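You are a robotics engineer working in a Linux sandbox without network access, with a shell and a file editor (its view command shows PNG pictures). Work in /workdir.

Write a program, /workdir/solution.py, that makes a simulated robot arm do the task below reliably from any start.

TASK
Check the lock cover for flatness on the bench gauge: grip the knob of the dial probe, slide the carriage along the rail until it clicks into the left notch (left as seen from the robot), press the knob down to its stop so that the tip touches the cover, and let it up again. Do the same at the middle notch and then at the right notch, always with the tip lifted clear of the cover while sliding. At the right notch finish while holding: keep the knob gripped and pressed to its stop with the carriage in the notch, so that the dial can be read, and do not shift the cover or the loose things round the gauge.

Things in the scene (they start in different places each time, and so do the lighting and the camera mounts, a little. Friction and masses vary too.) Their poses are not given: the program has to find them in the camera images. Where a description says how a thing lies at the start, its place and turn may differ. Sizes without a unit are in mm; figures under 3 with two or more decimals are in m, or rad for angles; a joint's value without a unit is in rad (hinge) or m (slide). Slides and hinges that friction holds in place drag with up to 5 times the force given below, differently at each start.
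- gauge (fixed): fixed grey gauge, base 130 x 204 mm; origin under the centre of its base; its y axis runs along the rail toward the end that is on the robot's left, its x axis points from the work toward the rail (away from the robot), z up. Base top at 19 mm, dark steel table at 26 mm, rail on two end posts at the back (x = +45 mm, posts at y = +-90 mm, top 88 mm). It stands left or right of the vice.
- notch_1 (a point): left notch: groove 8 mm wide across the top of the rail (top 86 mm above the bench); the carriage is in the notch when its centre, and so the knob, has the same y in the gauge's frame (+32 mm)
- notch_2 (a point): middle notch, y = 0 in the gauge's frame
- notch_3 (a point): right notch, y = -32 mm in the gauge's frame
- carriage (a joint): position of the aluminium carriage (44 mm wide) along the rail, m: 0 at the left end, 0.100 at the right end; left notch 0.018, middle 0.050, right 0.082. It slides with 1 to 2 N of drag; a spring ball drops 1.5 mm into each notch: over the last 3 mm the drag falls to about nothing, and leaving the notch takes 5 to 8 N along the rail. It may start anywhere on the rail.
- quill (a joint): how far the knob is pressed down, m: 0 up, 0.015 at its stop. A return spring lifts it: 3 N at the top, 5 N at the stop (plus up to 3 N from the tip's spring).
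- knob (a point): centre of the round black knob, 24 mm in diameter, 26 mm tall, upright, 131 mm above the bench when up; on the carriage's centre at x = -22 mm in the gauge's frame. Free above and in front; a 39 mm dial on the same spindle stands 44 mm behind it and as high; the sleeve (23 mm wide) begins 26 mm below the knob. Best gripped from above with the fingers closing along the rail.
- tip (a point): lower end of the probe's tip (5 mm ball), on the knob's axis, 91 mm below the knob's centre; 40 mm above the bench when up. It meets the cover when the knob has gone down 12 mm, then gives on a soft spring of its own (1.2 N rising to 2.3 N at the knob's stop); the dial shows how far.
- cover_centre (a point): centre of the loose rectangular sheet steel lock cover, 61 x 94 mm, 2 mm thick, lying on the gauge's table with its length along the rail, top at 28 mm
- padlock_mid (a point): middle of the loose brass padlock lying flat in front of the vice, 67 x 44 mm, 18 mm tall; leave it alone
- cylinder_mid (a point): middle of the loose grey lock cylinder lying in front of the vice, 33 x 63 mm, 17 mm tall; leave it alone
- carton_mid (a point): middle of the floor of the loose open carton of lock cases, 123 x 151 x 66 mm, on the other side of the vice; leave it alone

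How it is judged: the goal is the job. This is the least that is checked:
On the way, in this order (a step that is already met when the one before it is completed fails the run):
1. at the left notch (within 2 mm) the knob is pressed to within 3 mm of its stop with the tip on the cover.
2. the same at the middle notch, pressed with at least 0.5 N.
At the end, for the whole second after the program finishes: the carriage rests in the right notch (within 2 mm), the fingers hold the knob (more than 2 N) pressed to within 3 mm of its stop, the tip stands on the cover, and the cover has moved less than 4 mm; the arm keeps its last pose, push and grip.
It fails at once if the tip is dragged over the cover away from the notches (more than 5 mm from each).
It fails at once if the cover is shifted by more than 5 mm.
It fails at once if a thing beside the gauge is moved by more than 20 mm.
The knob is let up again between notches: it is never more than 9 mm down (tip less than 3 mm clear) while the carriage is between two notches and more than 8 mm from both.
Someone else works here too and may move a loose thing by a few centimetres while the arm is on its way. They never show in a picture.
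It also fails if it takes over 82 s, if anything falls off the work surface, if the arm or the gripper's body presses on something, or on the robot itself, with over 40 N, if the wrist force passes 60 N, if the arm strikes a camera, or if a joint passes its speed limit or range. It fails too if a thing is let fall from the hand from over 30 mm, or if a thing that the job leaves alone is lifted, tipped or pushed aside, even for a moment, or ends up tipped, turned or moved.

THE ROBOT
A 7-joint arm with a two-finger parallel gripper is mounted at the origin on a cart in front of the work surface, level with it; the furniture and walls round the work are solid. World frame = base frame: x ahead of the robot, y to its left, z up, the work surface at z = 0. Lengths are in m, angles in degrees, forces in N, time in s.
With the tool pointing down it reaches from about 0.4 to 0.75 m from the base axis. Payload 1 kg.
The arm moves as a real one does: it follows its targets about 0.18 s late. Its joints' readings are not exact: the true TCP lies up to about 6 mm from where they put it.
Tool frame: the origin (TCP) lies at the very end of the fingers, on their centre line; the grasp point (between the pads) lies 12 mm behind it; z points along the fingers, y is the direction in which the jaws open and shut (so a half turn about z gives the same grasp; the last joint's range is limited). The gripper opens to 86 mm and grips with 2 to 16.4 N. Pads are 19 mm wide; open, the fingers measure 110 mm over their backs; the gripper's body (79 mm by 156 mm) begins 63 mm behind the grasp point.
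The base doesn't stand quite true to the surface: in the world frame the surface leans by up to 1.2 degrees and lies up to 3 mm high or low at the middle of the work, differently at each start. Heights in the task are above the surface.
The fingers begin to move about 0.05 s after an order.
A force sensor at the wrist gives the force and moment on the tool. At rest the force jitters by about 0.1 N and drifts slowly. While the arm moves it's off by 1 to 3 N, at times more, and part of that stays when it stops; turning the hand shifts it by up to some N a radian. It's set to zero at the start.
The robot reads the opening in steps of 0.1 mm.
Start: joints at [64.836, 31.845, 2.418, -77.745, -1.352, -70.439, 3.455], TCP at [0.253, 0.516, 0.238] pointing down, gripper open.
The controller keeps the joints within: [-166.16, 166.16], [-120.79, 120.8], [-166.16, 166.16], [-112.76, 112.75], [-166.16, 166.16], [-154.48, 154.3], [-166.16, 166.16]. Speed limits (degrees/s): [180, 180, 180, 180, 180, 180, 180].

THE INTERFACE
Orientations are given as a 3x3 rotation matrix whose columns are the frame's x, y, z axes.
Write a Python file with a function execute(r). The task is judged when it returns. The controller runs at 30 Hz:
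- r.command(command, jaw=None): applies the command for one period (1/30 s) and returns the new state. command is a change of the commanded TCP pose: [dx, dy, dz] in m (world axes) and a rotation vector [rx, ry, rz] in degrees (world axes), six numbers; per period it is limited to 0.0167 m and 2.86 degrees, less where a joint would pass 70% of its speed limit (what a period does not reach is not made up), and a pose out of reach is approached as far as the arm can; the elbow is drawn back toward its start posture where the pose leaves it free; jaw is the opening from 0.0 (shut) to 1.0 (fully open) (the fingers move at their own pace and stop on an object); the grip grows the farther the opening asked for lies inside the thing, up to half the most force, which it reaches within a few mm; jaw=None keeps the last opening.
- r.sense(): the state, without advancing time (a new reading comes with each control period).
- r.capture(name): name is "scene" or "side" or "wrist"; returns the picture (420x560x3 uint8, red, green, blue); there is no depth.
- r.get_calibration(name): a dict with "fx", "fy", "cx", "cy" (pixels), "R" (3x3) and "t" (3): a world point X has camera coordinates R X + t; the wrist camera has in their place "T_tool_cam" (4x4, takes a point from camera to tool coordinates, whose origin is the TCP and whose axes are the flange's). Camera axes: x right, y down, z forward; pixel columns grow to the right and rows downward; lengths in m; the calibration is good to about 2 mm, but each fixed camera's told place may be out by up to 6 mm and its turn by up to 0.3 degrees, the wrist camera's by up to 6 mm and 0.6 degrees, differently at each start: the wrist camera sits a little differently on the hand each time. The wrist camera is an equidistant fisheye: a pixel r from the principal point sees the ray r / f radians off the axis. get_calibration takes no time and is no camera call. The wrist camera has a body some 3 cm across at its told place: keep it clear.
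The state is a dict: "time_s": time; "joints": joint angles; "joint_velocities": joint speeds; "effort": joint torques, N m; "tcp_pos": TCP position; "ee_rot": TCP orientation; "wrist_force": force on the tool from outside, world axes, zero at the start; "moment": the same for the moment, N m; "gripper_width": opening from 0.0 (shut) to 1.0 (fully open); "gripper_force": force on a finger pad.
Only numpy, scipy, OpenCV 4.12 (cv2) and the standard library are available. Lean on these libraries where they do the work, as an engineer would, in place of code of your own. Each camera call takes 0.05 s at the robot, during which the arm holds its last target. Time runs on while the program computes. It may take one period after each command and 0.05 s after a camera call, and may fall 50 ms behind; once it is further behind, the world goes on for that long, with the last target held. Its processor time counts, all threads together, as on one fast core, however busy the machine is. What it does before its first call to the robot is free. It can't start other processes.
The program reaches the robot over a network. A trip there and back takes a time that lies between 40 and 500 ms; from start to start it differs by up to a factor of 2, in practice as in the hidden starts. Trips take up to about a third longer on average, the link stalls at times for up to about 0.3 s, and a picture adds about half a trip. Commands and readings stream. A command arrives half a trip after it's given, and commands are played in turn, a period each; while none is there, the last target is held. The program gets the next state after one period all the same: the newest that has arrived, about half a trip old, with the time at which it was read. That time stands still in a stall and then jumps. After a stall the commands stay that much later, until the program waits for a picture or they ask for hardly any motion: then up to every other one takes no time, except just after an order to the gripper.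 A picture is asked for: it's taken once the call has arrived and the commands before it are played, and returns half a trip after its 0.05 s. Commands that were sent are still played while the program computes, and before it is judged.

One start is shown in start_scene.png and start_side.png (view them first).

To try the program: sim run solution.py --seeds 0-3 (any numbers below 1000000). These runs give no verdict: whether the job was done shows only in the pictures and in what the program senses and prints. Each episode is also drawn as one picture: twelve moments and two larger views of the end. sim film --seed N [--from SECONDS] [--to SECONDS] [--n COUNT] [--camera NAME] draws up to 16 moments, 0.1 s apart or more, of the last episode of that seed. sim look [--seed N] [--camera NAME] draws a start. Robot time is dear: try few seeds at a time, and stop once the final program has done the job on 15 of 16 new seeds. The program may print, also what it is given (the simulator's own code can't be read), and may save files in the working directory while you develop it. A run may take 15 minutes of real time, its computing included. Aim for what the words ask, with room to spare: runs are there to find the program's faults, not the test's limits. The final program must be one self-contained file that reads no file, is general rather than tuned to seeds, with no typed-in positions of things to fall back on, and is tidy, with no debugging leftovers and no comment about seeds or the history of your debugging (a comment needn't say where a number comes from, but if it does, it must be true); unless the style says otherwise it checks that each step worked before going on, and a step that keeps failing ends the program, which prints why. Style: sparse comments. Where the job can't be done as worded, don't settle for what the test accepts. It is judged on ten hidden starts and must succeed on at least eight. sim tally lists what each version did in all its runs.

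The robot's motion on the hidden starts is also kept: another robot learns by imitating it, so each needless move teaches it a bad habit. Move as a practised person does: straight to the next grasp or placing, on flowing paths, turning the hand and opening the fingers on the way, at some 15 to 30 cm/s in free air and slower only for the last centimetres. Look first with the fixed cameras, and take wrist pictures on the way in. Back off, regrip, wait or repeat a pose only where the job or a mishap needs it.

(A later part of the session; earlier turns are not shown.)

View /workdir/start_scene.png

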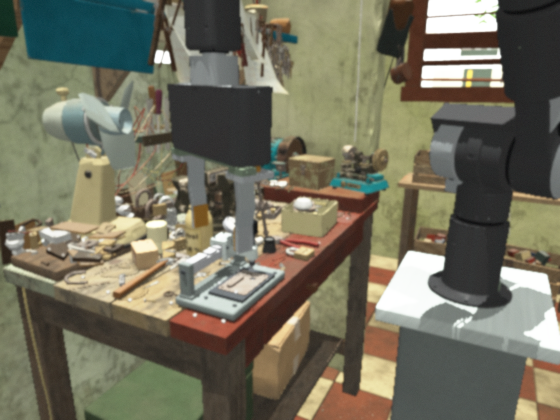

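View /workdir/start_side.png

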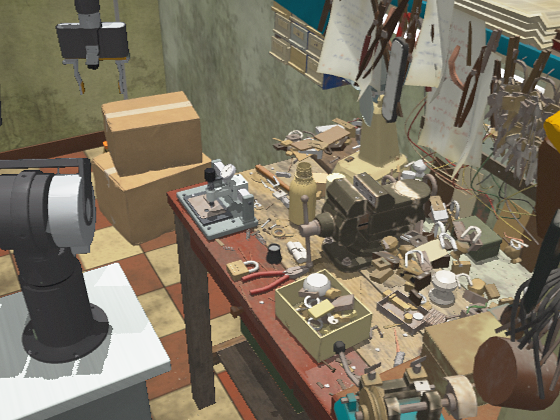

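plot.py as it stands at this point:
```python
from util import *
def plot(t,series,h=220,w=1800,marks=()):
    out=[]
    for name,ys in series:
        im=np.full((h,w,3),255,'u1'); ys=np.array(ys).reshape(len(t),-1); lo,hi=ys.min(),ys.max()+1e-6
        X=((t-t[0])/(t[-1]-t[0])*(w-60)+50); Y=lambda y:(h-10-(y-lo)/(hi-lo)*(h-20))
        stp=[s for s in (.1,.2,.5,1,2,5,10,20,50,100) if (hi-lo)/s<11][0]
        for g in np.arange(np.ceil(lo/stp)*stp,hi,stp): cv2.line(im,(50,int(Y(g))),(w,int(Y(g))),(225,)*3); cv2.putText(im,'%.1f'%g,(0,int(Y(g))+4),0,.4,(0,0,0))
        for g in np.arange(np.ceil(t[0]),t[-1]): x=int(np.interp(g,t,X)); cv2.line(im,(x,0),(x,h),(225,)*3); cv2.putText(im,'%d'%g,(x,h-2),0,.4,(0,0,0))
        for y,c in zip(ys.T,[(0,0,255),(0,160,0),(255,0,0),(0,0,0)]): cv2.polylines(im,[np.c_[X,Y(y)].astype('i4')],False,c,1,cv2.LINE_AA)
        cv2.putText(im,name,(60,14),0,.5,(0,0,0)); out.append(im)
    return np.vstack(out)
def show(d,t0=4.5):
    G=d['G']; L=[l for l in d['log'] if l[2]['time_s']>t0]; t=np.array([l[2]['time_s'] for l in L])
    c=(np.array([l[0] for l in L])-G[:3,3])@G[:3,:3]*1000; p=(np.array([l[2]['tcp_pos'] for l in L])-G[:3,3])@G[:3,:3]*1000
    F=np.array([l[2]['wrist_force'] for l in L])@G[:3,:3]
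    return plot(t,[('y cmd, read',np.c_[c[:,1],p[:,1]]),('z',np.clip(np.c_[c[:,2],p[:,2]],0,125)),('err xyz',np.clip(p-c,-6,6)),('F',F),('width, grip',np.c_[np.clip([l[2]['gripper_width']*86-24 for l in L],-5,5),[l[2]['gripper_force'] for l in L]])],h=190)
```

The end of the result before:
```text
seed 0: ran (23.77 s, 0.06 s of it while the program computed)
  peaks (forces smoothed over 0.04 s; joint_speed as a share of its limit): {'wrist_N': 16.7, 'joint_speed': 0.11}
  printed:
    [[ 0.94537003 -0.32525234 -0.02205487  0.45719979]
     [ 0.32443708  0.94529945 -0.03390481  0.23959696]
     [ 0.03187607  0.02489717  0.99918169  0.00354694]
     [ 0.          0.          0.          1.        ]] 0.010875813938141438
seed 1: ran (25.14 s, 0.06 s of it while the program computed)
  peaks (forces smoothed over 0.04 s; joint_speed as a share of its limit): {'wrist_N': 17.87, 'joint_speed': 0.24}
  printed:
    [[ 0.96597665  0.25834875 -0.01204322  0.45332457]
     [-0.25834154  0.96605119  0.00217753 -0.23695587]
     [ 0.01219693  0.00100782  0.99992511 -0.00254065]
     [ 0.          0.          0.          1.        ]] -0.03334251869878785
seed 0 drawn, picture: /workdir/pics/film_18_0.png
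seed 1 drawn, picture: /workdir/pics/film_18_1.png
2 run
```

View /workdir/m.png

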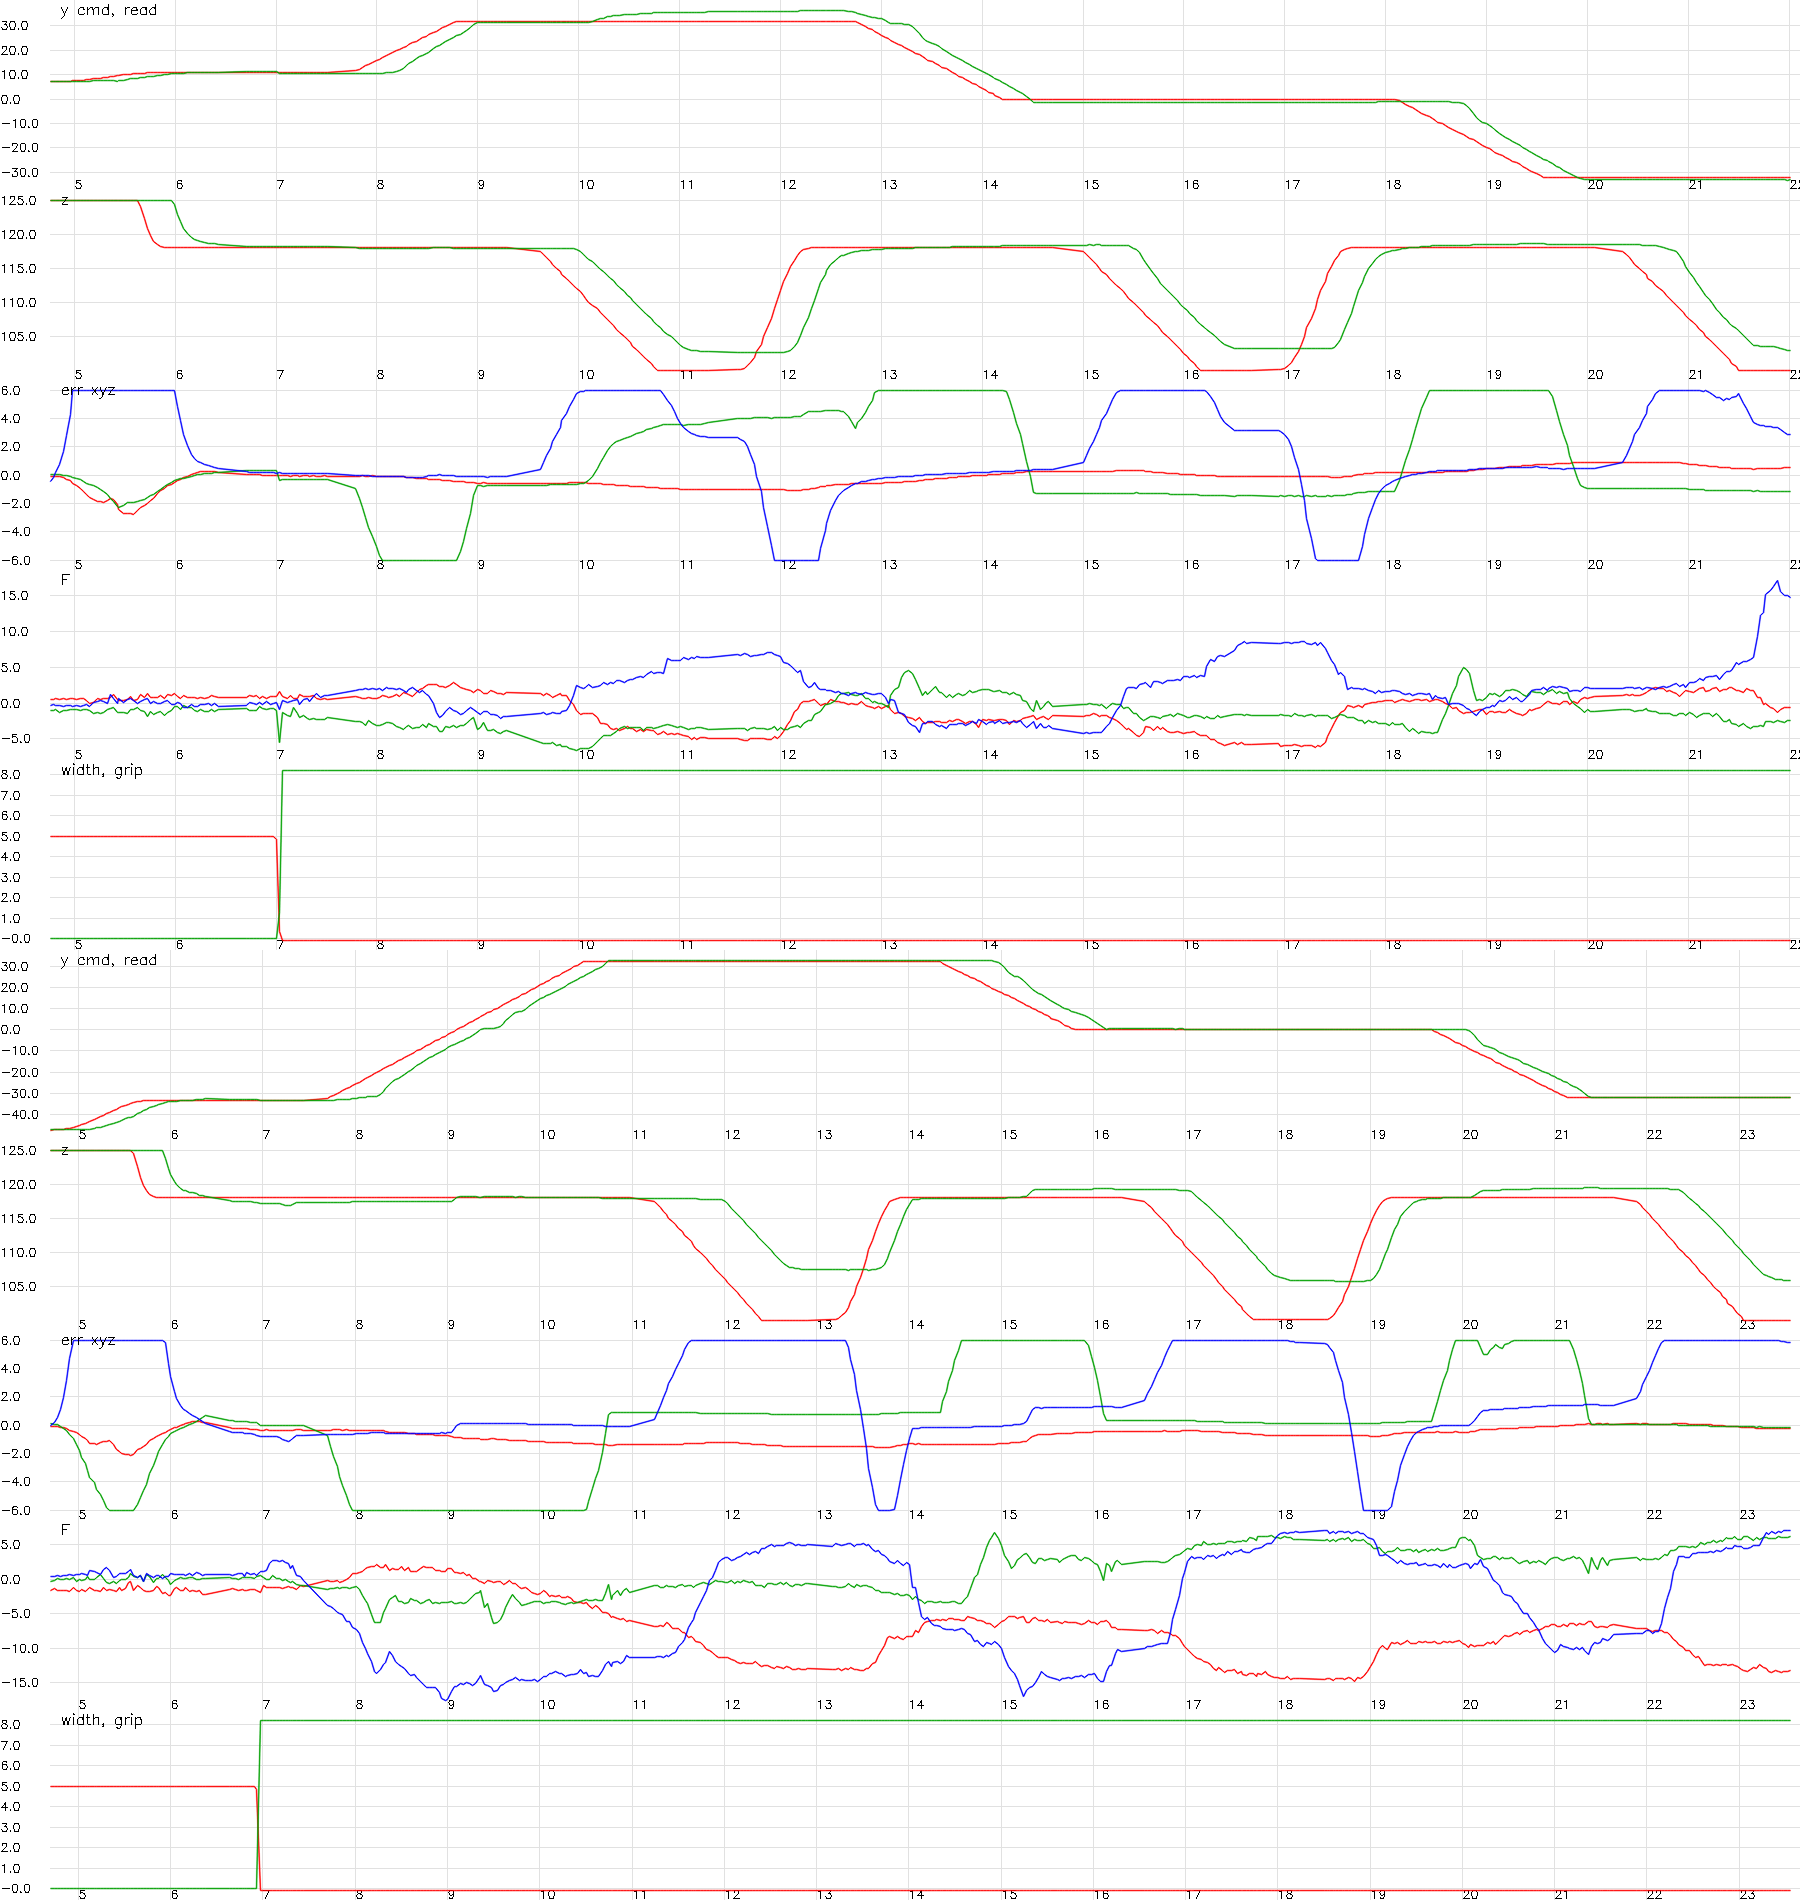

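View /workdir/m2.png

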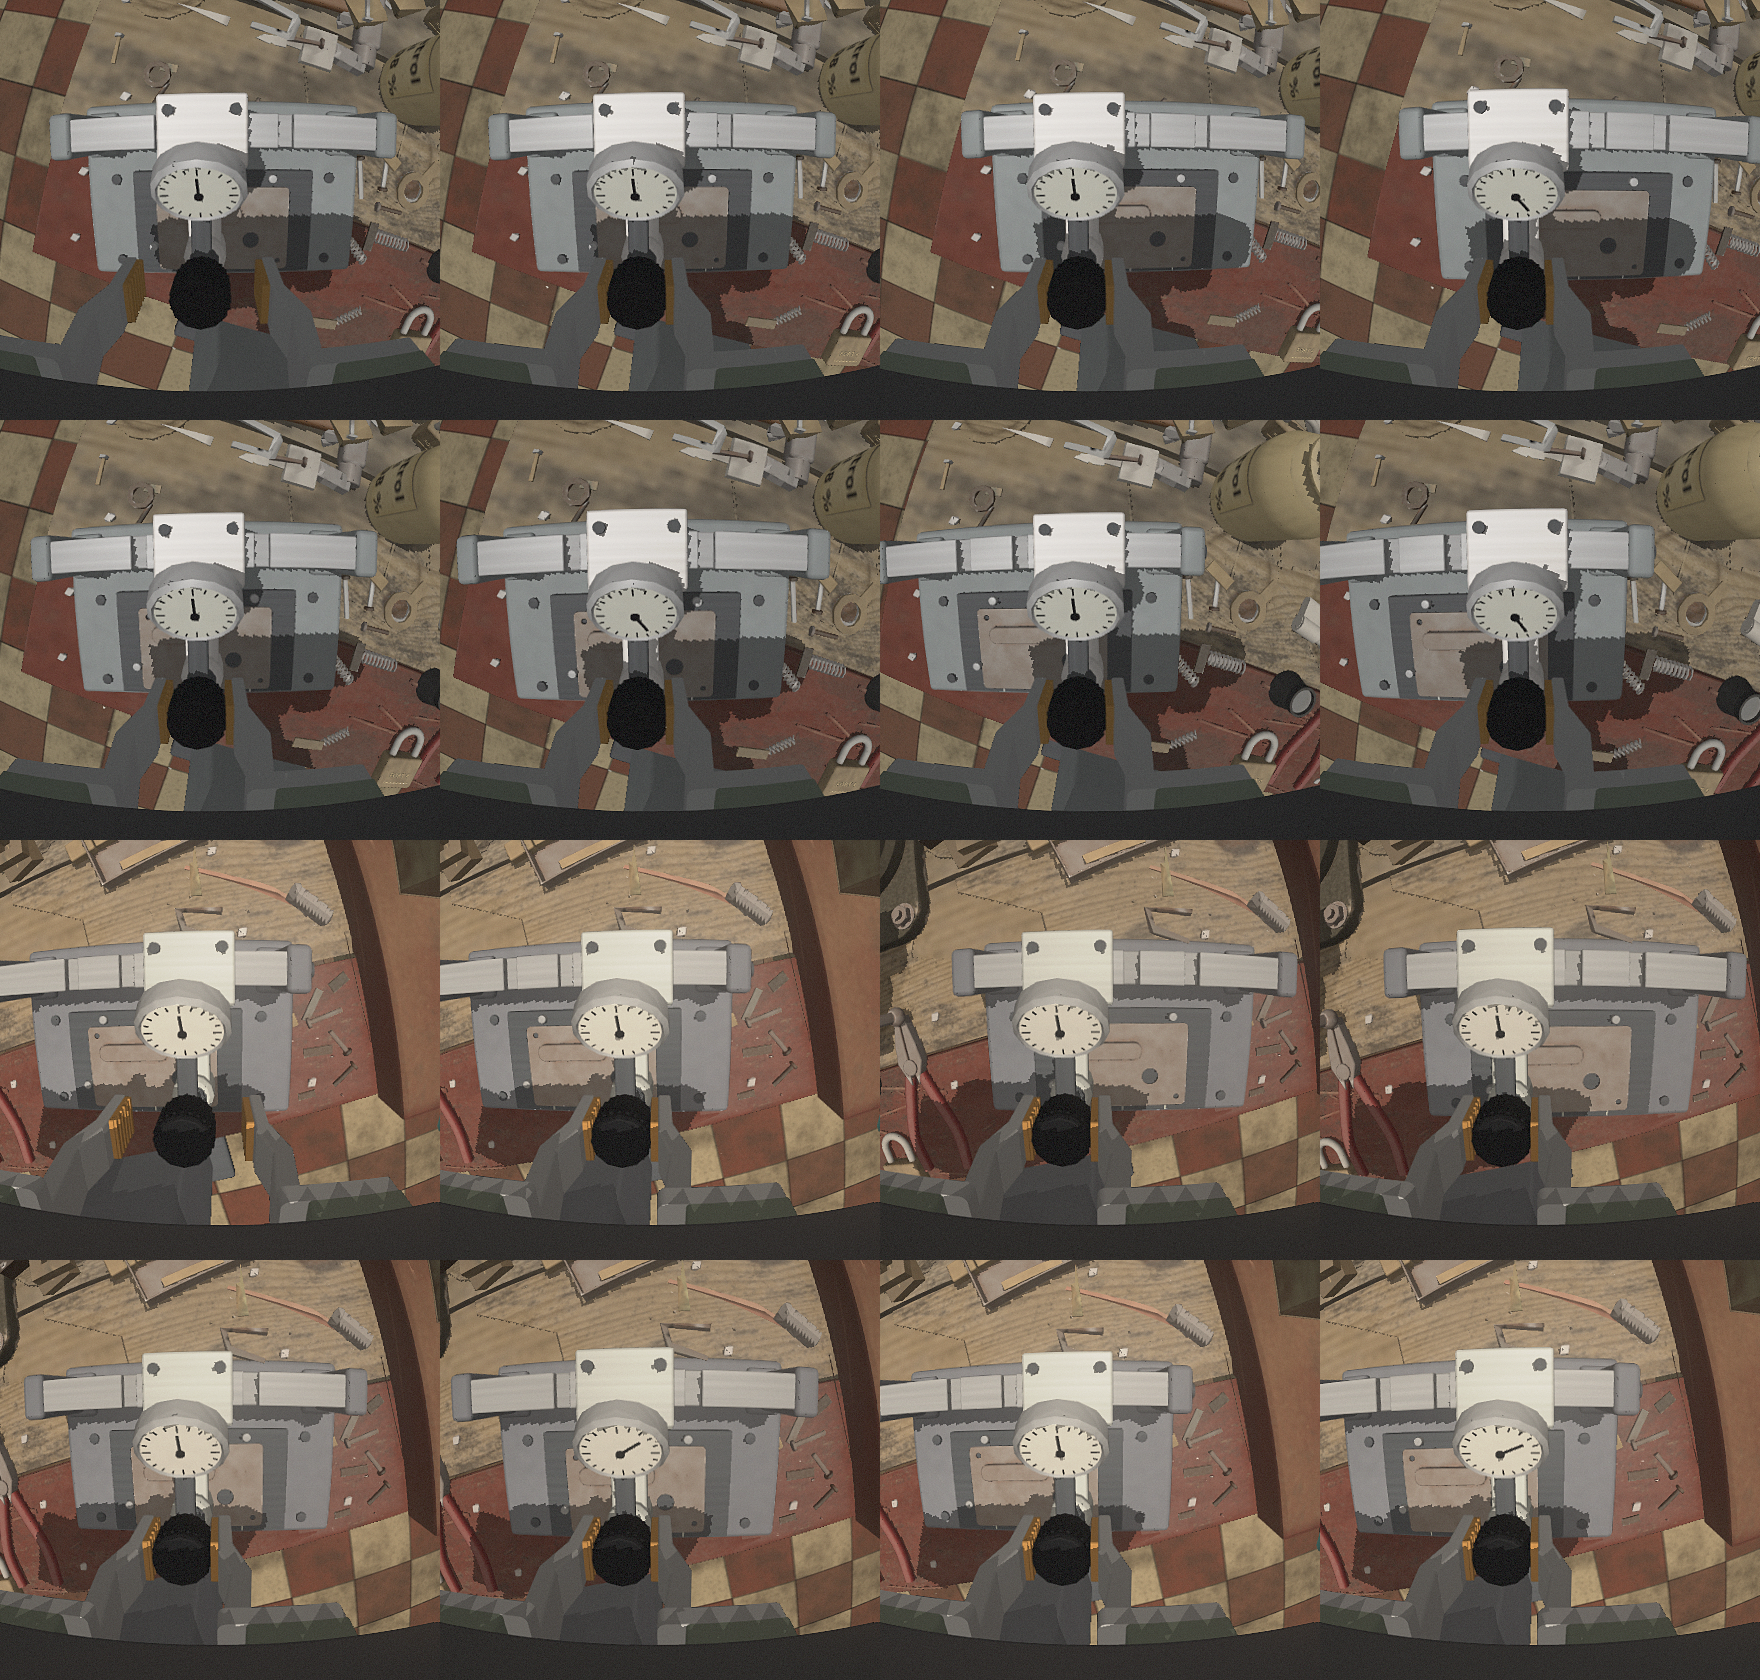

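```bash
cd /workdir; python3 -c "
from plot import *
np.set_printoptions(precision=2,linewidth=220)
D=load('data/f_*')
for d,t1 in zip(D,(14,18.6)):
  G=d['G'];R0=G[:3,:3]
  for p,R,s,tag in d['log'][::4]:
    if 5.8<s['time_s']<t1:
      print('%.2f'%s['time_s'],tag[:2],(p-G[:3,3])@R0*1000,(s['tcp_pos']-p)@R0*1000,Rot.from_matrix(s['ee_rot']@R.T).as_rotvec(degrees=True)@R0,s['wrist_force']@R0,s['effort'][:6])
  print()
"
```

```text
5.83 do [-22.04  10.86 118.4 ] [-1.33 -1.19 18.9 ] [-0.54 -0.15 -0.2 ] [ 0.77 -1.36 -0.11] [ -3.91 -15.61   1.27   4.54   0.52   0.72]
5.96 do [-22.    10.88 118.  ] [-0.64 -0.54  8.34] [-0.32 -0.31 -0.11] [ 1.02 -1.1  -0.18] [ -3.83 -17.2    1.12   4.49   0.55   0.79]
6.08 do [-22.    10.88 118.  ] [-0.19 -0.21  2.83] [-0.21 -0.41 -0.06] [ 1.   -0.37 -0.65] [ -3.84 -17.39   1.13   4.38   0.53   0.75]
6.22 do [-22.    10.88 118.  ] [0.18 0.02 0.98] [-0.15 -0.5  -0.03] [ 0.68 -1.12 -0.4 ] [ -3.99 -16.41   1.2    4.16   0.56   0.73]
6.36 do [-22.    10.88 118.  ] [0.24 0.13 0.59] [-0.13 -0.52 -0.03] [ 1.01 -0.96 -0.3 ] [ -4.04 -16.1    1.22   4.15   0.52   0.74]
6.73 gr [-22.    10.88 118.  ] [0.01 0.28 0.21] [-0.1  -0.49 -0.02] [ 1.11 -0.98  0.11] [ -3.98 -16.08   1.2    4.13  -0.03   0.73]
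6.87 gr [-22.    10.88 118.  ] [-0.01  0.29  0.18] [-0.09 -0.48 -0.02] [ 0.86 -0.77 -0.19] [ -4.02 -16.08   1.24   4.1   -0.26   0.74]
7.01 gr [-22.    10.88 118.  ] [-0.05  0.33  0.14] [-0.09 -0.48 -0.02] [ 0.88 -0.98  0.05] [ -4.04 -16.35   1.18   4.1   -0.61   0.71]
7.14 gr [-22.    10.88 118.  ] [-0.08 -0.3   0.12] [-0.13 -0.48 -0.01] [ 1.12 -1.88  0.27] [ -3.88 -16.72   1.93   4.13  -0.85   0.73]
7.28 gr [-22.    10.88 118.  ] [-0.06 -0.3   0.12] [-0.12 -0.46 -0.06] [ 0.93 -1.78  0.45] [ -3.7  -17.39   1.87   4.05  -1.18   0.79]
7.40 gr [-22.    10.88 118.  ] [-0.07 -0.3   0.11] [-0.14 -0.44 -0.06] [ 0.65 -2.25  1.3 ] [ -3.33 -18.05   1.95   3.83  -1.15   0.91]
7.79 sl [-22.    11.56 118.  ] [-0.07 -0.97 -0.04] [-0.16 -0.45 -0.05] [ 0.86 -2.57  1.74] [ -3.18 -20.43   2.27   4.04  -1.04   0.91]
7.92 sl [-22.    14.28 118.  ] [-0.08 -3.69 -0.07] [-0.16 -0.45 -0.05] [ 0.83 -2.43  1.96] [ -2.99 -21.1    2.34   4.06  -1.01   0.93]
8.06 sl [-22.    17.01 118.  ] [-0.08 -6.33 -0.09] [-0.16 -0.45 -0.13] [ 1.   -2.93  1.78] [  2.72 -21.09   2.36   4.66  -1.05   0.76]
8.19 sl [-22.    19.73 118.  ] [-0.09 -8.58 -0.12] [-0.2  -0.45 -0.24] [ 1.17 -3.28  1.96] [  5.31 -20.41   2.73   5.94  -0.79   0.5 ]
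8.32 sl [-22.    22.46 118.  ] [-0.17 -8.02 -0.17] [-0.15 -0.5  -0.21] [ 1.25 -3.11  1.87] [  4.75 -19.23   2.34   7.64  -0.9    0.02]
8.45 sl [-22.    25.19 118.  ] [-0.25 -7.26 -0.17] [-0.13 -0.57 -0.15] [ 1.98 -3.01  1.79] [  4.77 -17.29   2.43   9.82  -0.88  -0.89]
8.59 sl [-22.    27.91 118.  ] [-0.34 -6.43 -0.01] [-0.11 -0.55 -0.1 ] [ 2.59 -3.25 -1.3 ] [  4.87 -14.57   2.2    9.82  -0.92  -1.06]
8.72 sl [-22.    30.64 118.  ] [-0.41 -6.2  -0.05] [-0.11 -0.49 -0.07] [ 2.45 -3.42 -0.68] [  4.77 -16.54   2.16   9.88  -0.96  -1.07]
8.86 sl [-22.  32. 118.] [-0.48 -4.66 -0.09] [-0.12 -0.44 -0.06] [ 2.08 -3.13 -1.47] [  4.84 -16.6    2.2   10.12  -0.97  -0.97]
8.99 sl [-22.  32. 118.] [-0.57 -0.76 -0.13] [-0.08 -0.42  0.06] [ 1.85 -3.72 -1.26] [  3.32 -16.66   1.19  10.    -1.08  -0.91]
9.12 sl [-22.  32. 118.] [-0.57 -0.77 -0.14] [-0.17 -0.41 -0.03] [ 1.7  -3.8  -1.59] [  4.6  -17.04   2.    10.5   -0.88  -0.9 ]
9.26 sl [-22.  32. 118.] [-0.58 -0.76 -0.14] [-0.18 -0.4  -0.08] [ 1.25 -3.9  -1.83] [  4.72 -17.7    2.85  10.57  -1.07  -0.79]
9.68 pr [-22.   32.  116.5] [-0.57 -0.71  1.35] [-0.22 -0.37 -0.04] [ 1.3  -5.62 -1.52] [  4.2  -20.59   3.1   10.85  -0.57  -0.18]
9.82 pr [-22.   32.  114.5] [-0.57 -0.69  3.35] [-0.22 -0.36 -0.03] [ 1.29 -5.85 -1.4 ] [  3.98 -19.37   3.3   10.7   -0.32   0.44]
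9.95 pr [-22.   32.  112.5] [-0.55 -0.65  5.31] [-0.22 -0.38 -0.03] [-0.12 -6.41  1.03] [  3.3  -15.38   3.69   9.44  -0.01   1.2 ]
10.07 pr [-22.   32.  110.5] [-0.55 -0.53  6.19] [-0.23 -0.34 -0.02] [-1.39 -6.4   2.25] [  2.64 -15.85   3.87   8.27   0.11   1.61]
10.22 pr [-22.   32.  108.5] [-0.63  0.9   6.29] [-0.16 -0.29  0.05] [-2.84 -4.96  2.52] [  1.69 -15.8    3.27   6.69   0.14   1.96]
10.34 pr [-22.   32.  106.5] [-0.69  2.19  6.6 ] [-0.1  -0.24  0.11] [-3.68 -4.2   2.81] [  1.04 -15.86   2.68   5.71   0.27   2.26]
10.48 pr [-22.   32.  104.5] [-0.77  2.64  6.47] [-0.1  -0.23  0.14] [-3.27 -3.54  3.15] [  0.25 -15.83   2.61   5.97   0.34   2.27]
10.62 pr [-22.   32.  102.5] [-0.83  3.02  6.52] [-0.09 -0.23  0.17] [-3.75 -3.44  3.74] [ -0.4  -15.74   2.53   5.92   0.43   2.29]
10.74 pr [-22.   32.  100.5] [-0.9   3.34  6.67] [-0.09 -0.22  0.19] [-3.82 -3.49  4.11] [ -1.03 -15.66   2.47   5.86   0.55   2.28]
10.88 pr [-22.  32. 100.] [-0.95  3.56  5.23] [-0.1  -0.21  0.22] [-4.44 -3.    6.23] [ -1.73 -15.41   2.54   5.65   0.63   2.44]
11.01 pr [-22.  32. 100.] [-1.    3.54  3.67] [-0.12 -0.21  0.23] [-4.42 -3.3   6.02] [ -2.23 -15.34   2.7    5.69   0.74   2.45]
11.15 pr [-22.  32. 100.] [-1.02  3.53  2.83] [-0.13 -0.21  0.24] [-4.8  -3.5   6.18] [ -2.52 -14.96   2.82   5.56   0.67   2.54]
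11.28 pr [-22.  32. 100.] [-1.02  3.73  2.67] [-0.12 -0.22  0.25] [-4.93 -3.65  6.38] [ -2.79 -14.77   2.84   5.53   0.62   2.57]
11.68 up [-22.    32.   100.64] [-1.03  4.02  2.  ] [-0.1  -0.22  0.27] [-5.17 -3.77  6.78] [ -3.13 -15.09   2.82   5.51   0.4    2.57]
11.81 up [-22.    32.   103.78] [-1.03  4.03 -1.15] [-0.1  -0.22  0.27] [-4.87 -3.49  6.75] [ -3.23 -15.74   2.88   5.6    0.38   2.47]
11.94 up [-22.  32. 109.] [-1.03  4.05 -6.37] [-0.1  -0.22  0.25] [-4.71 -3.26  6.76] [ -3.13 -22.44   2.86   6.3    0.19   1.49]
12.07 up [-22.    32.   114.22] [ -1.08   4.08 -11.55] [-0.11 -0.17  0.23] [-2.97 -3.68  5.58] [ -2.71 -36.87   2.41   8.25  -0.2    0.44]
12.20 up [-22.    32.   117.36] [ -1.08   4.14 -12.24] [-0.08 -0.19  0.2 ] [-0.09 -3.44  4.57] [ -2.33 -37.09   1.65  10.11  -0.92  -0.36]
12.33 up [-22.  32. 118.] [-0.92  4.49 -7.78] [-0.01 -0.26  0.23] [ 0.57 -1.65  2.9 ] [ -3.51 -36.81   0.03  10.    -1.15  -0.46]
12.46 up [-22.  32. 118.] [-0.76  4.53 -3.43] [ 0.08 -0.35  0.21] [-0.24 -0.24  1.7 ] [ -4.17 -35.81  -1.69  10.07  -1.5   -0.47]
12.61 up [-22.  32. 118.] [-0.67  4.52 -1.2 ] [ 0.14 -0.39  0.19] [0.09 1.41 1.38] [ -5.2  -36.15  -3.66  10.05  -1.94  -0.49]
12.74 up [-22.  32. 118.] [-0.63  3.32 -0.63] [ 0.06 -0.39  0.17] [-0.15  1.13  1.52] [ -5.15 -36.53  -5.54  10.04  -1.93  -0.41]
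12.88 sl [-22.    29.09 118.  ] [-0.59  4.82 -0.38] [-0.02 -0.37  0.12] [-0.47  0.68  1.37] [ -4.77 -36.71  -6.98  10.11  -1.77  -0.27]
13.00 sl [-22.    26.18 118.  ] [-0.57  6.79 -0.22] [-0.06 -0.37  0.07] [-0.68  0.    1.28] [ -5.21 -37.    -7.09   9.66  -1.75  -0.03]
13.13 sl [-22.    23.27 118.  ] [-0.5   7.67 -0.14] [-0.04 -0.34 -0.07] [-1.47  1.95  0.38] [ -5.16 -37.8   -7.27   8.25  -1.9    0.55]
13.27 sl [-22.    20.36 118.  ] [-0.48 10.18 -0.1 ] [ 0.08 -0.33  0.03] [-2.06  4.63 -2.72] [ -7.57 -38.45  -7.9    6.43  -2.13   1.33]
13.41 sl [-22.    17.45 118.  ] [-0.36  7.67 -0.01] [-0.09 -0.27 -0.03] [-2.53  1.04 -2.88] [ -5.07 -39.67  -7.85   6.06  -2.14   1.6 ]
13.53 sl [-22.    14.55 118.  ] [-0.27  7.9   0.04] [-0.06 -0.35 -0.03] [-2.57  2.33 -3.05] [ -5.86 -38.88  -8.07   6.08  -2.29   1.64]
13.68 sl [-22.    11.64 118.  ] [-0.19  7.    0.08] [-0.1  -0.4  -0.05] [-2.4   1.19 -2.99] [ -5.3  -38.91  -8.39   6.18  -2.22   1.62]
13.80 sl [-22.     8.73 118.  ] [-0.12  7.13  0.12] [-0.11 -0.44 -0.03] [-2.58  1.02 -2.8 ] [ -5.62 -38.9   -8.56   6.16  -2.15   1.6 ]
13.94 sl [-22.     5.82 118.  ] [-0.05  6.87  0.17] [-0.12 -0.46 -0.03] [-3.03  1.67 -2.91] [ -5.52 -38.88  -8.66   6.11  -2.06   1.6 ]

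5.91 do [-22.   -33.34 118.  ] [-0.62 -1.37  7.67] [-0.23 -0.59  0.04] [-2.07  0.64  0.07] [ -3.72 -17.99   0.88   4.69   0.46   0.76]
6.04 do [-22.   -33.34 118.  ] [-0.21 -0.45  2.33] [-0.21 -0.65 -0.01] [-1.32 -0.26  0.71] [ -3.73 -17.88   0.94   4.45   0.52   0.73]
6.16 do [-22.   -33.34 118.  ] [ 0.1  -0.12  1.  ] [-0.18 -0.72 -0.06] [-1.26  0.07  0.46] [ -3.67 -16.99   1.11   4.31   0.15   0.73]
6.31 do [-22.   -33.34 118.  ] [0.21 0.4  0.38] [-0.1  -0.75 -0.15] [-1.68 -0.05  0.75] [ -3.72 -18.02   1.1    4.24  -0.91   0.7 ]
6.67 gr [-22.   -33.34 118.  ] [-0.24  0.29 -0.53] [-0.12 -0.63 -0.1 ] [-1.42  0.07  0.54] [ -3.64 -23.67   1.06   4.28  -1.51   0.7 ]
6.80 gr [-22.   -33.34 118.  ] [-0.27  0.21 -0.57] [-0.14 -0.62 -0.09] [-1.59  0.24  0.36] [ -3.69 -25.67   1.17   4.21  -1.52   0.7 ]
6.93 gr [-22.   -33.34 118.  ] [-0.34  0.21 -0.75] [-0.14 -0.59 -0.07] [-1.65  0.35  0.55] [ -3.71 -29.07   1.16   4.21  -1.48   0.7 ]
7.08 gr [-22.   -33.34 118.  ] [-0.37 -0.06 -0.82] [-0.17 -0.57 -0.07] [-1.26  0.01  2.23] [ -3.77 -33.38   1.37   4.01  -1.39   0.78]
7.21 gr [-22.   -33.34 118.  ] [-0.37 -0.05 -1.  ] [-0.16 -0.55 -0.07] [-1.33 -0.23  2.72] [ -3.66 -37.93   1.41   3.81  -1.46   0.77]
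7.33 gr [-22.   -33.34 118.  ] [-0.36 -0.05 -0.98] [-0.16 -0.58 -0.07] [-1.18 -0.36  2.02] [ -3.54 -37.4    1.38   4.02  -1.44   0.76]
7.70 sl [-22.   -32.56 118.  ] [-0.36 -0.77 -0.7 ] [-0.16 -0.65 -0.08] [-0.21 -1.54 -3.81] [ -3.15 -39.74   1.13   4.72  -1.44   0.18]
7.83 sl [-22.   -29.45 118.  ] [-0.35 -3.61 -0.67] [-0.14 -0.66 -0.08] [-0.42 -1.33 -4.93] [ -2.89 -40.44   1.03   4.98  -1.48  -0.02]
7.97 sl [-22.   -26.34 118.  ] [-0.36 -6.26 -0.64] [-0.13 -0.68 -0.16] [ 0.81 -1.25 -6.99] [  4.   -41.37   0.66   5.08  -1.62  -0.04]
8.11 sl [-22.   -23.23 118.  ] [-0.38 -8.59 -0.59] [-0.23 -0.72 -0.23] [  1.48  -3.14 -10.06] [  4.99 -42.66   0.83   5.1   -1.36  -0.22]
8.23 sl [-22.   -20.12 118.  ] [ -0.39 -11.25  -0.54] [-0.44 -0.78 -0.27] [  2.1   -6.23 -13.61] [  6.76 -44.07   1.72   5.14  -0.81  -0.69]
8.38 sl [-22.   -17.01 118.  ] [-0.49 -8.69 -0.6 ] [-0.23 -0.7  -0.23] [  1.26  -3.   -10.48] [  4.66 -42.92   0.59   5.18  -1.21  -0.28]
8.50 sl [-22.  -13.9 118. ] [-0.54 -8.26 -0.59] [-0.19 -0.68 -0.22] [  1.84  -3.29 -12.61] [  5.32 -43.52   0.97   5.41  -1.43  -0.36]
8.64 sl [-22.   -10.78 118.  ] [-0.63 -6.94 -0.6 ] [-0.15 -0.63 -0.16] [  1.18  -3.13 -13.81] [  4.86 -44.05   0.67   5.73  -1.47  -0.33]
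8.78 sl [-22.    -7.67 118.  ] [-0.68 -6.51 -0.59] [-0.14 -0.61 -0.12] [  1.62  -3.12 -15.7 ] [  5.07 -44.63   0.66   6.03  -1.45  -0.39]
8.91 sl [-22.    -4.56 118.  ] [-0.72 -6.21 -0.57] [-0.13 -0.6  -0.09] [  1.2   -3.55 -16.36] [  5.02 -45.21   0.52   6.3   -1.52  -0.34]
9.04 sl [-22.    -1.45 118.  ] [-0.79 -6.14 -0.53] [-0.12 -0.58 -0.08] [  1.49  -3.17 -16.24] [  5.13 -45.71   0.51   6.61  -1.6   -0.33]
9.18 sl [-22.     1.66 118.  ] [-0.92 -6.71  0.13] [-0.17 -0.59 -0.09] [  0.97  -3.52 -15.3 ] [  5.34 -44.44   1.06   6.58  -1.44  -0.05]
9.31 sl [-22.     4.77 118.  ] [-0.97 -6.52  0.1 ] [-0.13 -0.58 -0.1 ] [  0.12  -2.03 -15.08] [  5.1  -44.53   0.89   6.74  -1.62   0.13]
9.43 sl [-22.     7.89 118.  ] [-0.99 -7.27  0.11] [-0.19 -0.58 -0.07] [ -0.21  -3.52 -15.44] [  5.8  -44.33   0.82   7.01  -1.27   0.2 ]
9.57 sl [-22.  11. 118.] [-1.   -9.3   0.14] [-0.34 -0.61 -0.13] [ -0.36  -5.9  -15.36] [  7.47 -45.12   1.32   6.97  -0.8    0.04]
9.71 sl [-22.    14.11 118.  ] [-1.1  -6.76  0.09] [-0.17 -0.54 -0.06] [ -0.62  -2.22 -14.46] [  4.39 -44.14   1.62   7.14  -0.89   0.35]
9.84 sl [-22.    17.22 118.  ] [-1.12 -7.47  0.08] [-0.21 -0.57 -0.11] [ -1.19  -3.65 -14.66] [  5.86 -44.55   2.21   7.33  -0.93   0.41]
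9.97 sl [-22.    20.33 118.  ] [-1.18 -6.57  0.05] [-0.15 -0.53 -0.07] [ -2.18  -3.19 -14.72] [  5.31 -44.08   1.41   7.63  -0.86   0.68]
10.11 sl [-22.    23.44 118.  ] [-1.21 -6.74  0.03] [-0.15 -0.54 -0.08] [ -2.55  -3.43 -13.63] [  5.68 -44.13   1.65   7.79  -1.06   0.82]
10.23 sl [-22.    26.55 118.  ] [-1.24 -6.89  0.01] [-0.14 -0.54 -0.09] [ -2.61  -3.49 -13.64] [  5.6  -44.04   1.92   8.02  -1.11   0.98]
10.37 sl [-22.    29.67 118.  ] [-1.28 -6.93 -0.01] [-0.14 -0.53 -0.11] [ -3.22  -3.47 -13.76] [  5.67 -43.96   2.22   8.24  -1.29   1.16]
10.51 sl [-22.  32. 118.] [-1.32 -5.95 -0.02] [-0.13 -0.53 -0.12] [ -3.31  -2.9  -13.53] [  5.67 -43.99   2.53   8.51  -1.27   1.25]
10.63 sl [-22.  32. 118.] [-1.36 -3.18 -0.04] [-0.15 -0.52 -0.11] [ -4.15  -3.11 -14.12] [  5.74 -44.04   2.7    8.83  -1.28   1.44]
10.78 sl [-22.  32. 118.] [-1.41  0.91 -0.08] [-0.08 -0.47  0.  ] [ -5.56  -2.93 -12.58] [  3.47 -43.13   1.37   9.21  -1.27   1.83]
10.91 sl [-22.  32. 118.] [-1.38  0.89 -0.08] [-0.07 -0.49 -0.05] [ -5.64  -1.58 -11.92] [  4.9  -43.48   1.29   9.44  -1.52   2.06]
11.28 pr [-22.  32. 117.] [-1.37  0.85  0.91] [-0.1  -0.5  -0.06] [ -6.84  -0.98 -11.12] [  3.65 -43.69   1.84   9.9   -1.73   2.43]
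11.39 pr [-22.  32. 115.] [-1.37  0.86  2.91] [-0.1  -0.5  -0.06] [ -6.38  -1.03 -11.19] [  3.48 -42.75   1.96   9.74  -1.68   2.51]
11.54 pr [-22.  32. 113.] [-1.35  0.86  4.87] [-0.11 -0.54 -0.06] [-7.66 -0.82 -9.13] [  2.64 -36.22   1.85   9.59  -1.61   2.65]
11.67 pr [-22.  32. 111.] [-1.31  0.86  6.81] [-0.13 -0.6  -0.04] [-8.59 -1.2  -5.79] [  1.89 -29.55   2.26   9.4   -1.47   3.03]
11.81 pr [-22.  32. 109.] [-1.26  0.84  8.75] [-0.15 -0.69 -0.03] [-10.19  -0.57  -1.65] [  1.15 -21.8    2.63   9.18  -1.3    3.46]
11.94 pr [-22.  32. 107.] [-1.23  0.83 10.68] [-0.17 -0.77 -0.02] [-11.33  -0.38   2.43] [  0.45 -14.67   2.95   9.04  -1.13   3.87]
12.07 pr [-22.  32. 105.] [-1.24  0.83 11.41] [-0.19 -0.79 -0.01] [-11.55  -0.24   2.67] [ -0.17 -15.92   3.05   9.04  -0.97   3.94]
12.21 pr [-22.  32. 103.] [-1.31  0.81 11.56] [-0.22 -0.77  0.  ] [-12.08  -0.17   3.59] [ -0.82 -15.81   3.22   9.01  -0.71   4.04]
12.33 pr [-22.  32. 101.] [-1.36  0.8  11.74] [-0.25 -0.75  0.01] [-11.96  -0.93   3.95] [ -1.5  -15.86   3.31   9.03  -0.52   4.03]
12.47 pr [-22.  32. 100.] [-1.42  0.78 10.8 ] [-0.27 -0.73  0.03] [-12.55  -0.65   4.67] [ -2.17 -15.87   3.44   9.    -0.29   4.08]
12.61 pr [-22.  32. 100.] [-1.48  0.77  8.74] [-0.3  -0.71  0.04] [-12.82  -0.49   4.85] [ -2.71 -16.18   3.53   9.05  -0.08   4.11]
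12.74 pr [-22.  32. 100.] [-1.51  0.75  7.65] [-0.32 -0.7   0.05] [-12.99  -1.03   5.14] [ -2.86 -16.26   3.55   9.    -0.04   4.1 ]
12.88 pr [-22.  32. 100.] [-1.53  0.75  7.41] [-0.32 -0.7   0.05] [-13.    -0.6    4.85] [ -2.94 -16.06   3.64   8.96   0.02   4.16]
13.24 up [-22.    32.   100.29] [-1.52  0.75  7.08] [-0.33 -0.7   0.05] [-12.98  -1.24   5.07] [ -3.05 -16.05   3.74   8.99  -0.07   4.17]
13.37 up [-22.    32.   102.74] [-1.52  0.75  4.62] [-0.33 -0.7   0.05] [-12.77  -0.92   5.11] [ -3.03 -16.32   3.77   9.04  -0.07   4.15]
13.51 up [-22.   32.  107.6] [-1.53  0.75 -0.24] [-0.33 -0.7   0.05] [-13.18  -0.93   5.22] [ -2.72 -21.92   3.49   9.74  -0.24   3.24]
13.63 up [-22.    32.   113.05] [-1.56  0.76 -5.64] [-0.32 -0.67  0.06] [-11.99  -1.65   4.05] [ -1.85 -34.64   2.86  11.57  -0.6    2.12]
13.77 up [-22.    32.   116.84] [-1.59  0.8  -7.81] [-0.3  -0.66  0.07] [-8.48 -1.87  2.95] [ -0.7  -38.72   1.76  14.13  -1.1    1.23]
13.91 up [-22.    32.   117.99] [-1.42  0.85 -3.88] [-0.28 -0.69  0.11] [-8.56 -2.39  2.25] [  0.26 -36.69   0.8   13.68  -1.01   1.19]
14.04 up [-22.  32. 118.] [-1.3   0.89 -0.24] [-0.27 -0.71  0.12] [-8.36 -2.91 -1.15] [  0.52 -36.21   0.44  13.69  -1.01   1.18]
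14.18 up [-22.  32. 118.] [-1.35  0.91 -0.19] [-0.28 -0.73  0.1 ] [-6.31 -3.56 -5.85] [  0.28 -40.03   0.45  14.74  -1.11   0.53]
14.30 up [-22.  32. 118.] [-1.36  0.91 -0.17] [-0.28 -0.72  0.1 ] [-5.82 -3.4  -6.68] [ -0.   -40.72   0.73  14.81  -1.02   0.43]
14.43 sl [-22.    29.82 118.  ] [-1.37  3.09 -0.17] [-0.28 -0.72  0.1 ] [-5.74 -3.4  -7.34] [ -0.28 -40.84   1.03  14.79  -1.05   0.41]
14.57 sl [-22.    26.91 118.  ] [-1.37  5.99 -0.17] [-0.29 -0.71  0.1 ] [-6.02 -3.57 -7.18] [ -2.35 -40.65   1.47  15.    -1.09   0.37]
14.71 sl [-22.  24. 118.] [-1.37  8.83 -0.13] [-0.14 -0.65  0.06] [-5.63  0.17 -8.95] [ -3.7  -37.52   1.55  15.11  -1.06   0.55]
14.84 sl [-22.    21.09 118.  ] [-1.37 11.52 -0.12] [ 0.11 -0.56  0.15] [-6.37  4.58 -9.17] [ -5.32 -33.82  -0.46  15.88  -1.48   0.91]
14.97 sl [-22.    18.18 118.  ] [-1.34 13.39 -0.11] [ 0.24 -0.52  0.23] [-6.51  5.94 -9.4 ] [ -6.81 -32.4   -1.46  16.18  -1.63   1.11]
15.11 sl [-22.    15.27 118.  ] [-1.25 10.77 -0.01] [ 0.09 -0.64  0.09] [ -5.42   1.59 -13.22] [ -3.89 -30.86  -0.4   16.42  -1.77   0.8 ]
15.24 sl [-22.    12.36 118.  ] [-1.19 10.91  0.1 ] [ 0.14 -0.66  0.07] [ -5.45   3.53 -16.92] [ -5.42 -25.47  -1.18  17.32  -2.78   0.74]
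15.38 sl [-22.     9.45 118.  ] [-0.72  8.7   1.21] [-0.   -0.75  0.04] [ -5.55   2.33 -14.91] [ -4.56 -20.9   -1.08  17.09  -2.5    0.86]
15.50 sl [-22.     6.55 118.  ] [-0.67  8.17  1.2 ] [-0.03 -0.74  0.  ] [ -5.82   2.82 -14.11] [ -4.78 -23.05  -0.33  17.01  -2.45   0.86]
15.63 sl [-22.     3.64 118.  ] [-0.61  7.67  1.23] [-0.07 -0.77 -0.03] [ -6.23   2.42 -14.62] [ -4.79 -23.09  -0.28  17.02  -2.46   0.81]
15.77 sl [-22.     0.73 118.  ] [-0.57  8.06  1.25] [-0.06 -0.77 -0.02] [ -6.27   3.36 -14.34] [ -4.72 -23.03  -0.25  16.92  -2.44   0.82]
15.90 sl [-22.  -0. 118.] [-0.53  6.51  1.25] [-0.05 -0.77 -0.01] [ -6.42   3.08 -14.22] [ -4.9  -22.95  -0.37  16.97  -2.49   0.86]
16.04 sl [-22.  -0. 118.] [-0.48  3.14  1.28] [-0.09 -0.78 -0.02] [ -6.53   2.07 -14.38] [ -4.45 -23.1   -0.15  16.91  -2.37   0.79]
16.18 sl [-22.  -0. 118.] [-0.43  0.33  1.29] [-0.18 -0.76 -0.07] [ -6.4    1.9  -12.43] [ -3.77 -22.88   0.97  16.63  -2.17   0.88]
16.31 sl [-22.  -0. 118.] [-0.43  0.34  1.25] [-0.15 -0.7  -0.04] [ -7.26   2.07 -10.41] [ -4.44 -21.96   0.47  16.64  -2.19   1.05]
16.67 pr [-22.  -0. 116.] [-0.44  0.34  3.24] [-0.14 -0.68 -0.01] [-7.46  2.54 -9.65] [ -4.34 -22.33   0.4   16.45  -2.26   1.06]
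16.80 pr [-22.   0. 114.] [-0.43  0.33  5.23] [-0.14 -0.68 -0.01] [-7.67  2.53 -9.24] [ -4.41 -20.34   0.51  15.72  -2.18   1.8 ]
16.93 pr [-22.   0. 112.] [-0.44  0.32  7.09] [-0.12 -0.61 -0.  ] [-8.62  3.62 -2.34] [ -4.7  -18.23   0.85  14.36  -2.17   3.29]
17.06 pr [-22.  -0. 110.] [-0.41  0.29  8.84] [-0.12 -0.59  0.  ] [-10.72   4.3    3.31] [ -4.98 -15.48   1.13  13.07  -2.08   3.82]
17.19 pr [-22.   0. 108.] [-0.44  0.26  9.28] [-0.11 -0.53  0.  ] [-11.96   5.4    2.87] [ -4.9  -16.34   1.22  11.67  -1.99   4.18]
17.33 pr [-22.  -0. 106.] [-0.48  0.23  9.56] [-0.1  -0.46 -0.  ] [-13.16   5.03   3.  ] [ -4.9  -16.35   1.27  10.25  -1.84   4.57]
17.46 pr [-22.  -0. 104.] [-0.53  0.2   9.88] [-0.1  -0.42  0.  ] [-13.19   5.37   4.  ] [ -4.91 -16.46   1.31  10.06  -1.77   4.76]
17.60 pr [-22.  -0. 102.] [-0.58  0.18  9.77] [-0.11 -0.4   0.01] [-13.41   5.47   4.3 ] [ -4.95 -16.47   1.3    9.96  -1.65   4.77]
17.73 pr [-22.  -0. 100.] [-0.65  0.15  9.79] [-0.11 -0.39  0.03] [-13.61   5.92   4.31] [ -4.95 -16.47   1.34   9.98  -1.56   4.85]
17.87 pr [-22.  -0. 100.] [-0.71  0.13  7.8 ] [-0.12 -0.37  0.03] [-13.4    6.11   4.98] [ -5.01 -16.4    1.31   9.97  -1.37   4.9 ]
17.99 pr [-22.  -0. 100.] [-0.73  0.11  6.39] [-0.12 -0.35  0.06] [-14.28   6.03   6.24] [ -5.02 -16.4    1.35   9.75  -1.27   5.  ]
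18.13 pr [-22.  -0. 100.] [-0.76  0.1   5.88] [-0.12 -0.35  0.06] [-14.5    5.99   6.71] [ -5.06 -16.04   1.4    9.77  -1.3    5.04]
18.50 up [-22.    -0.   100.01] [-0.76  0.1   5.72] [-0.11 -0.36  0.06] [-14.46   5.62   6.98] [ -5.   -16.04   1.45   9.79  -1.55   5.04]
```

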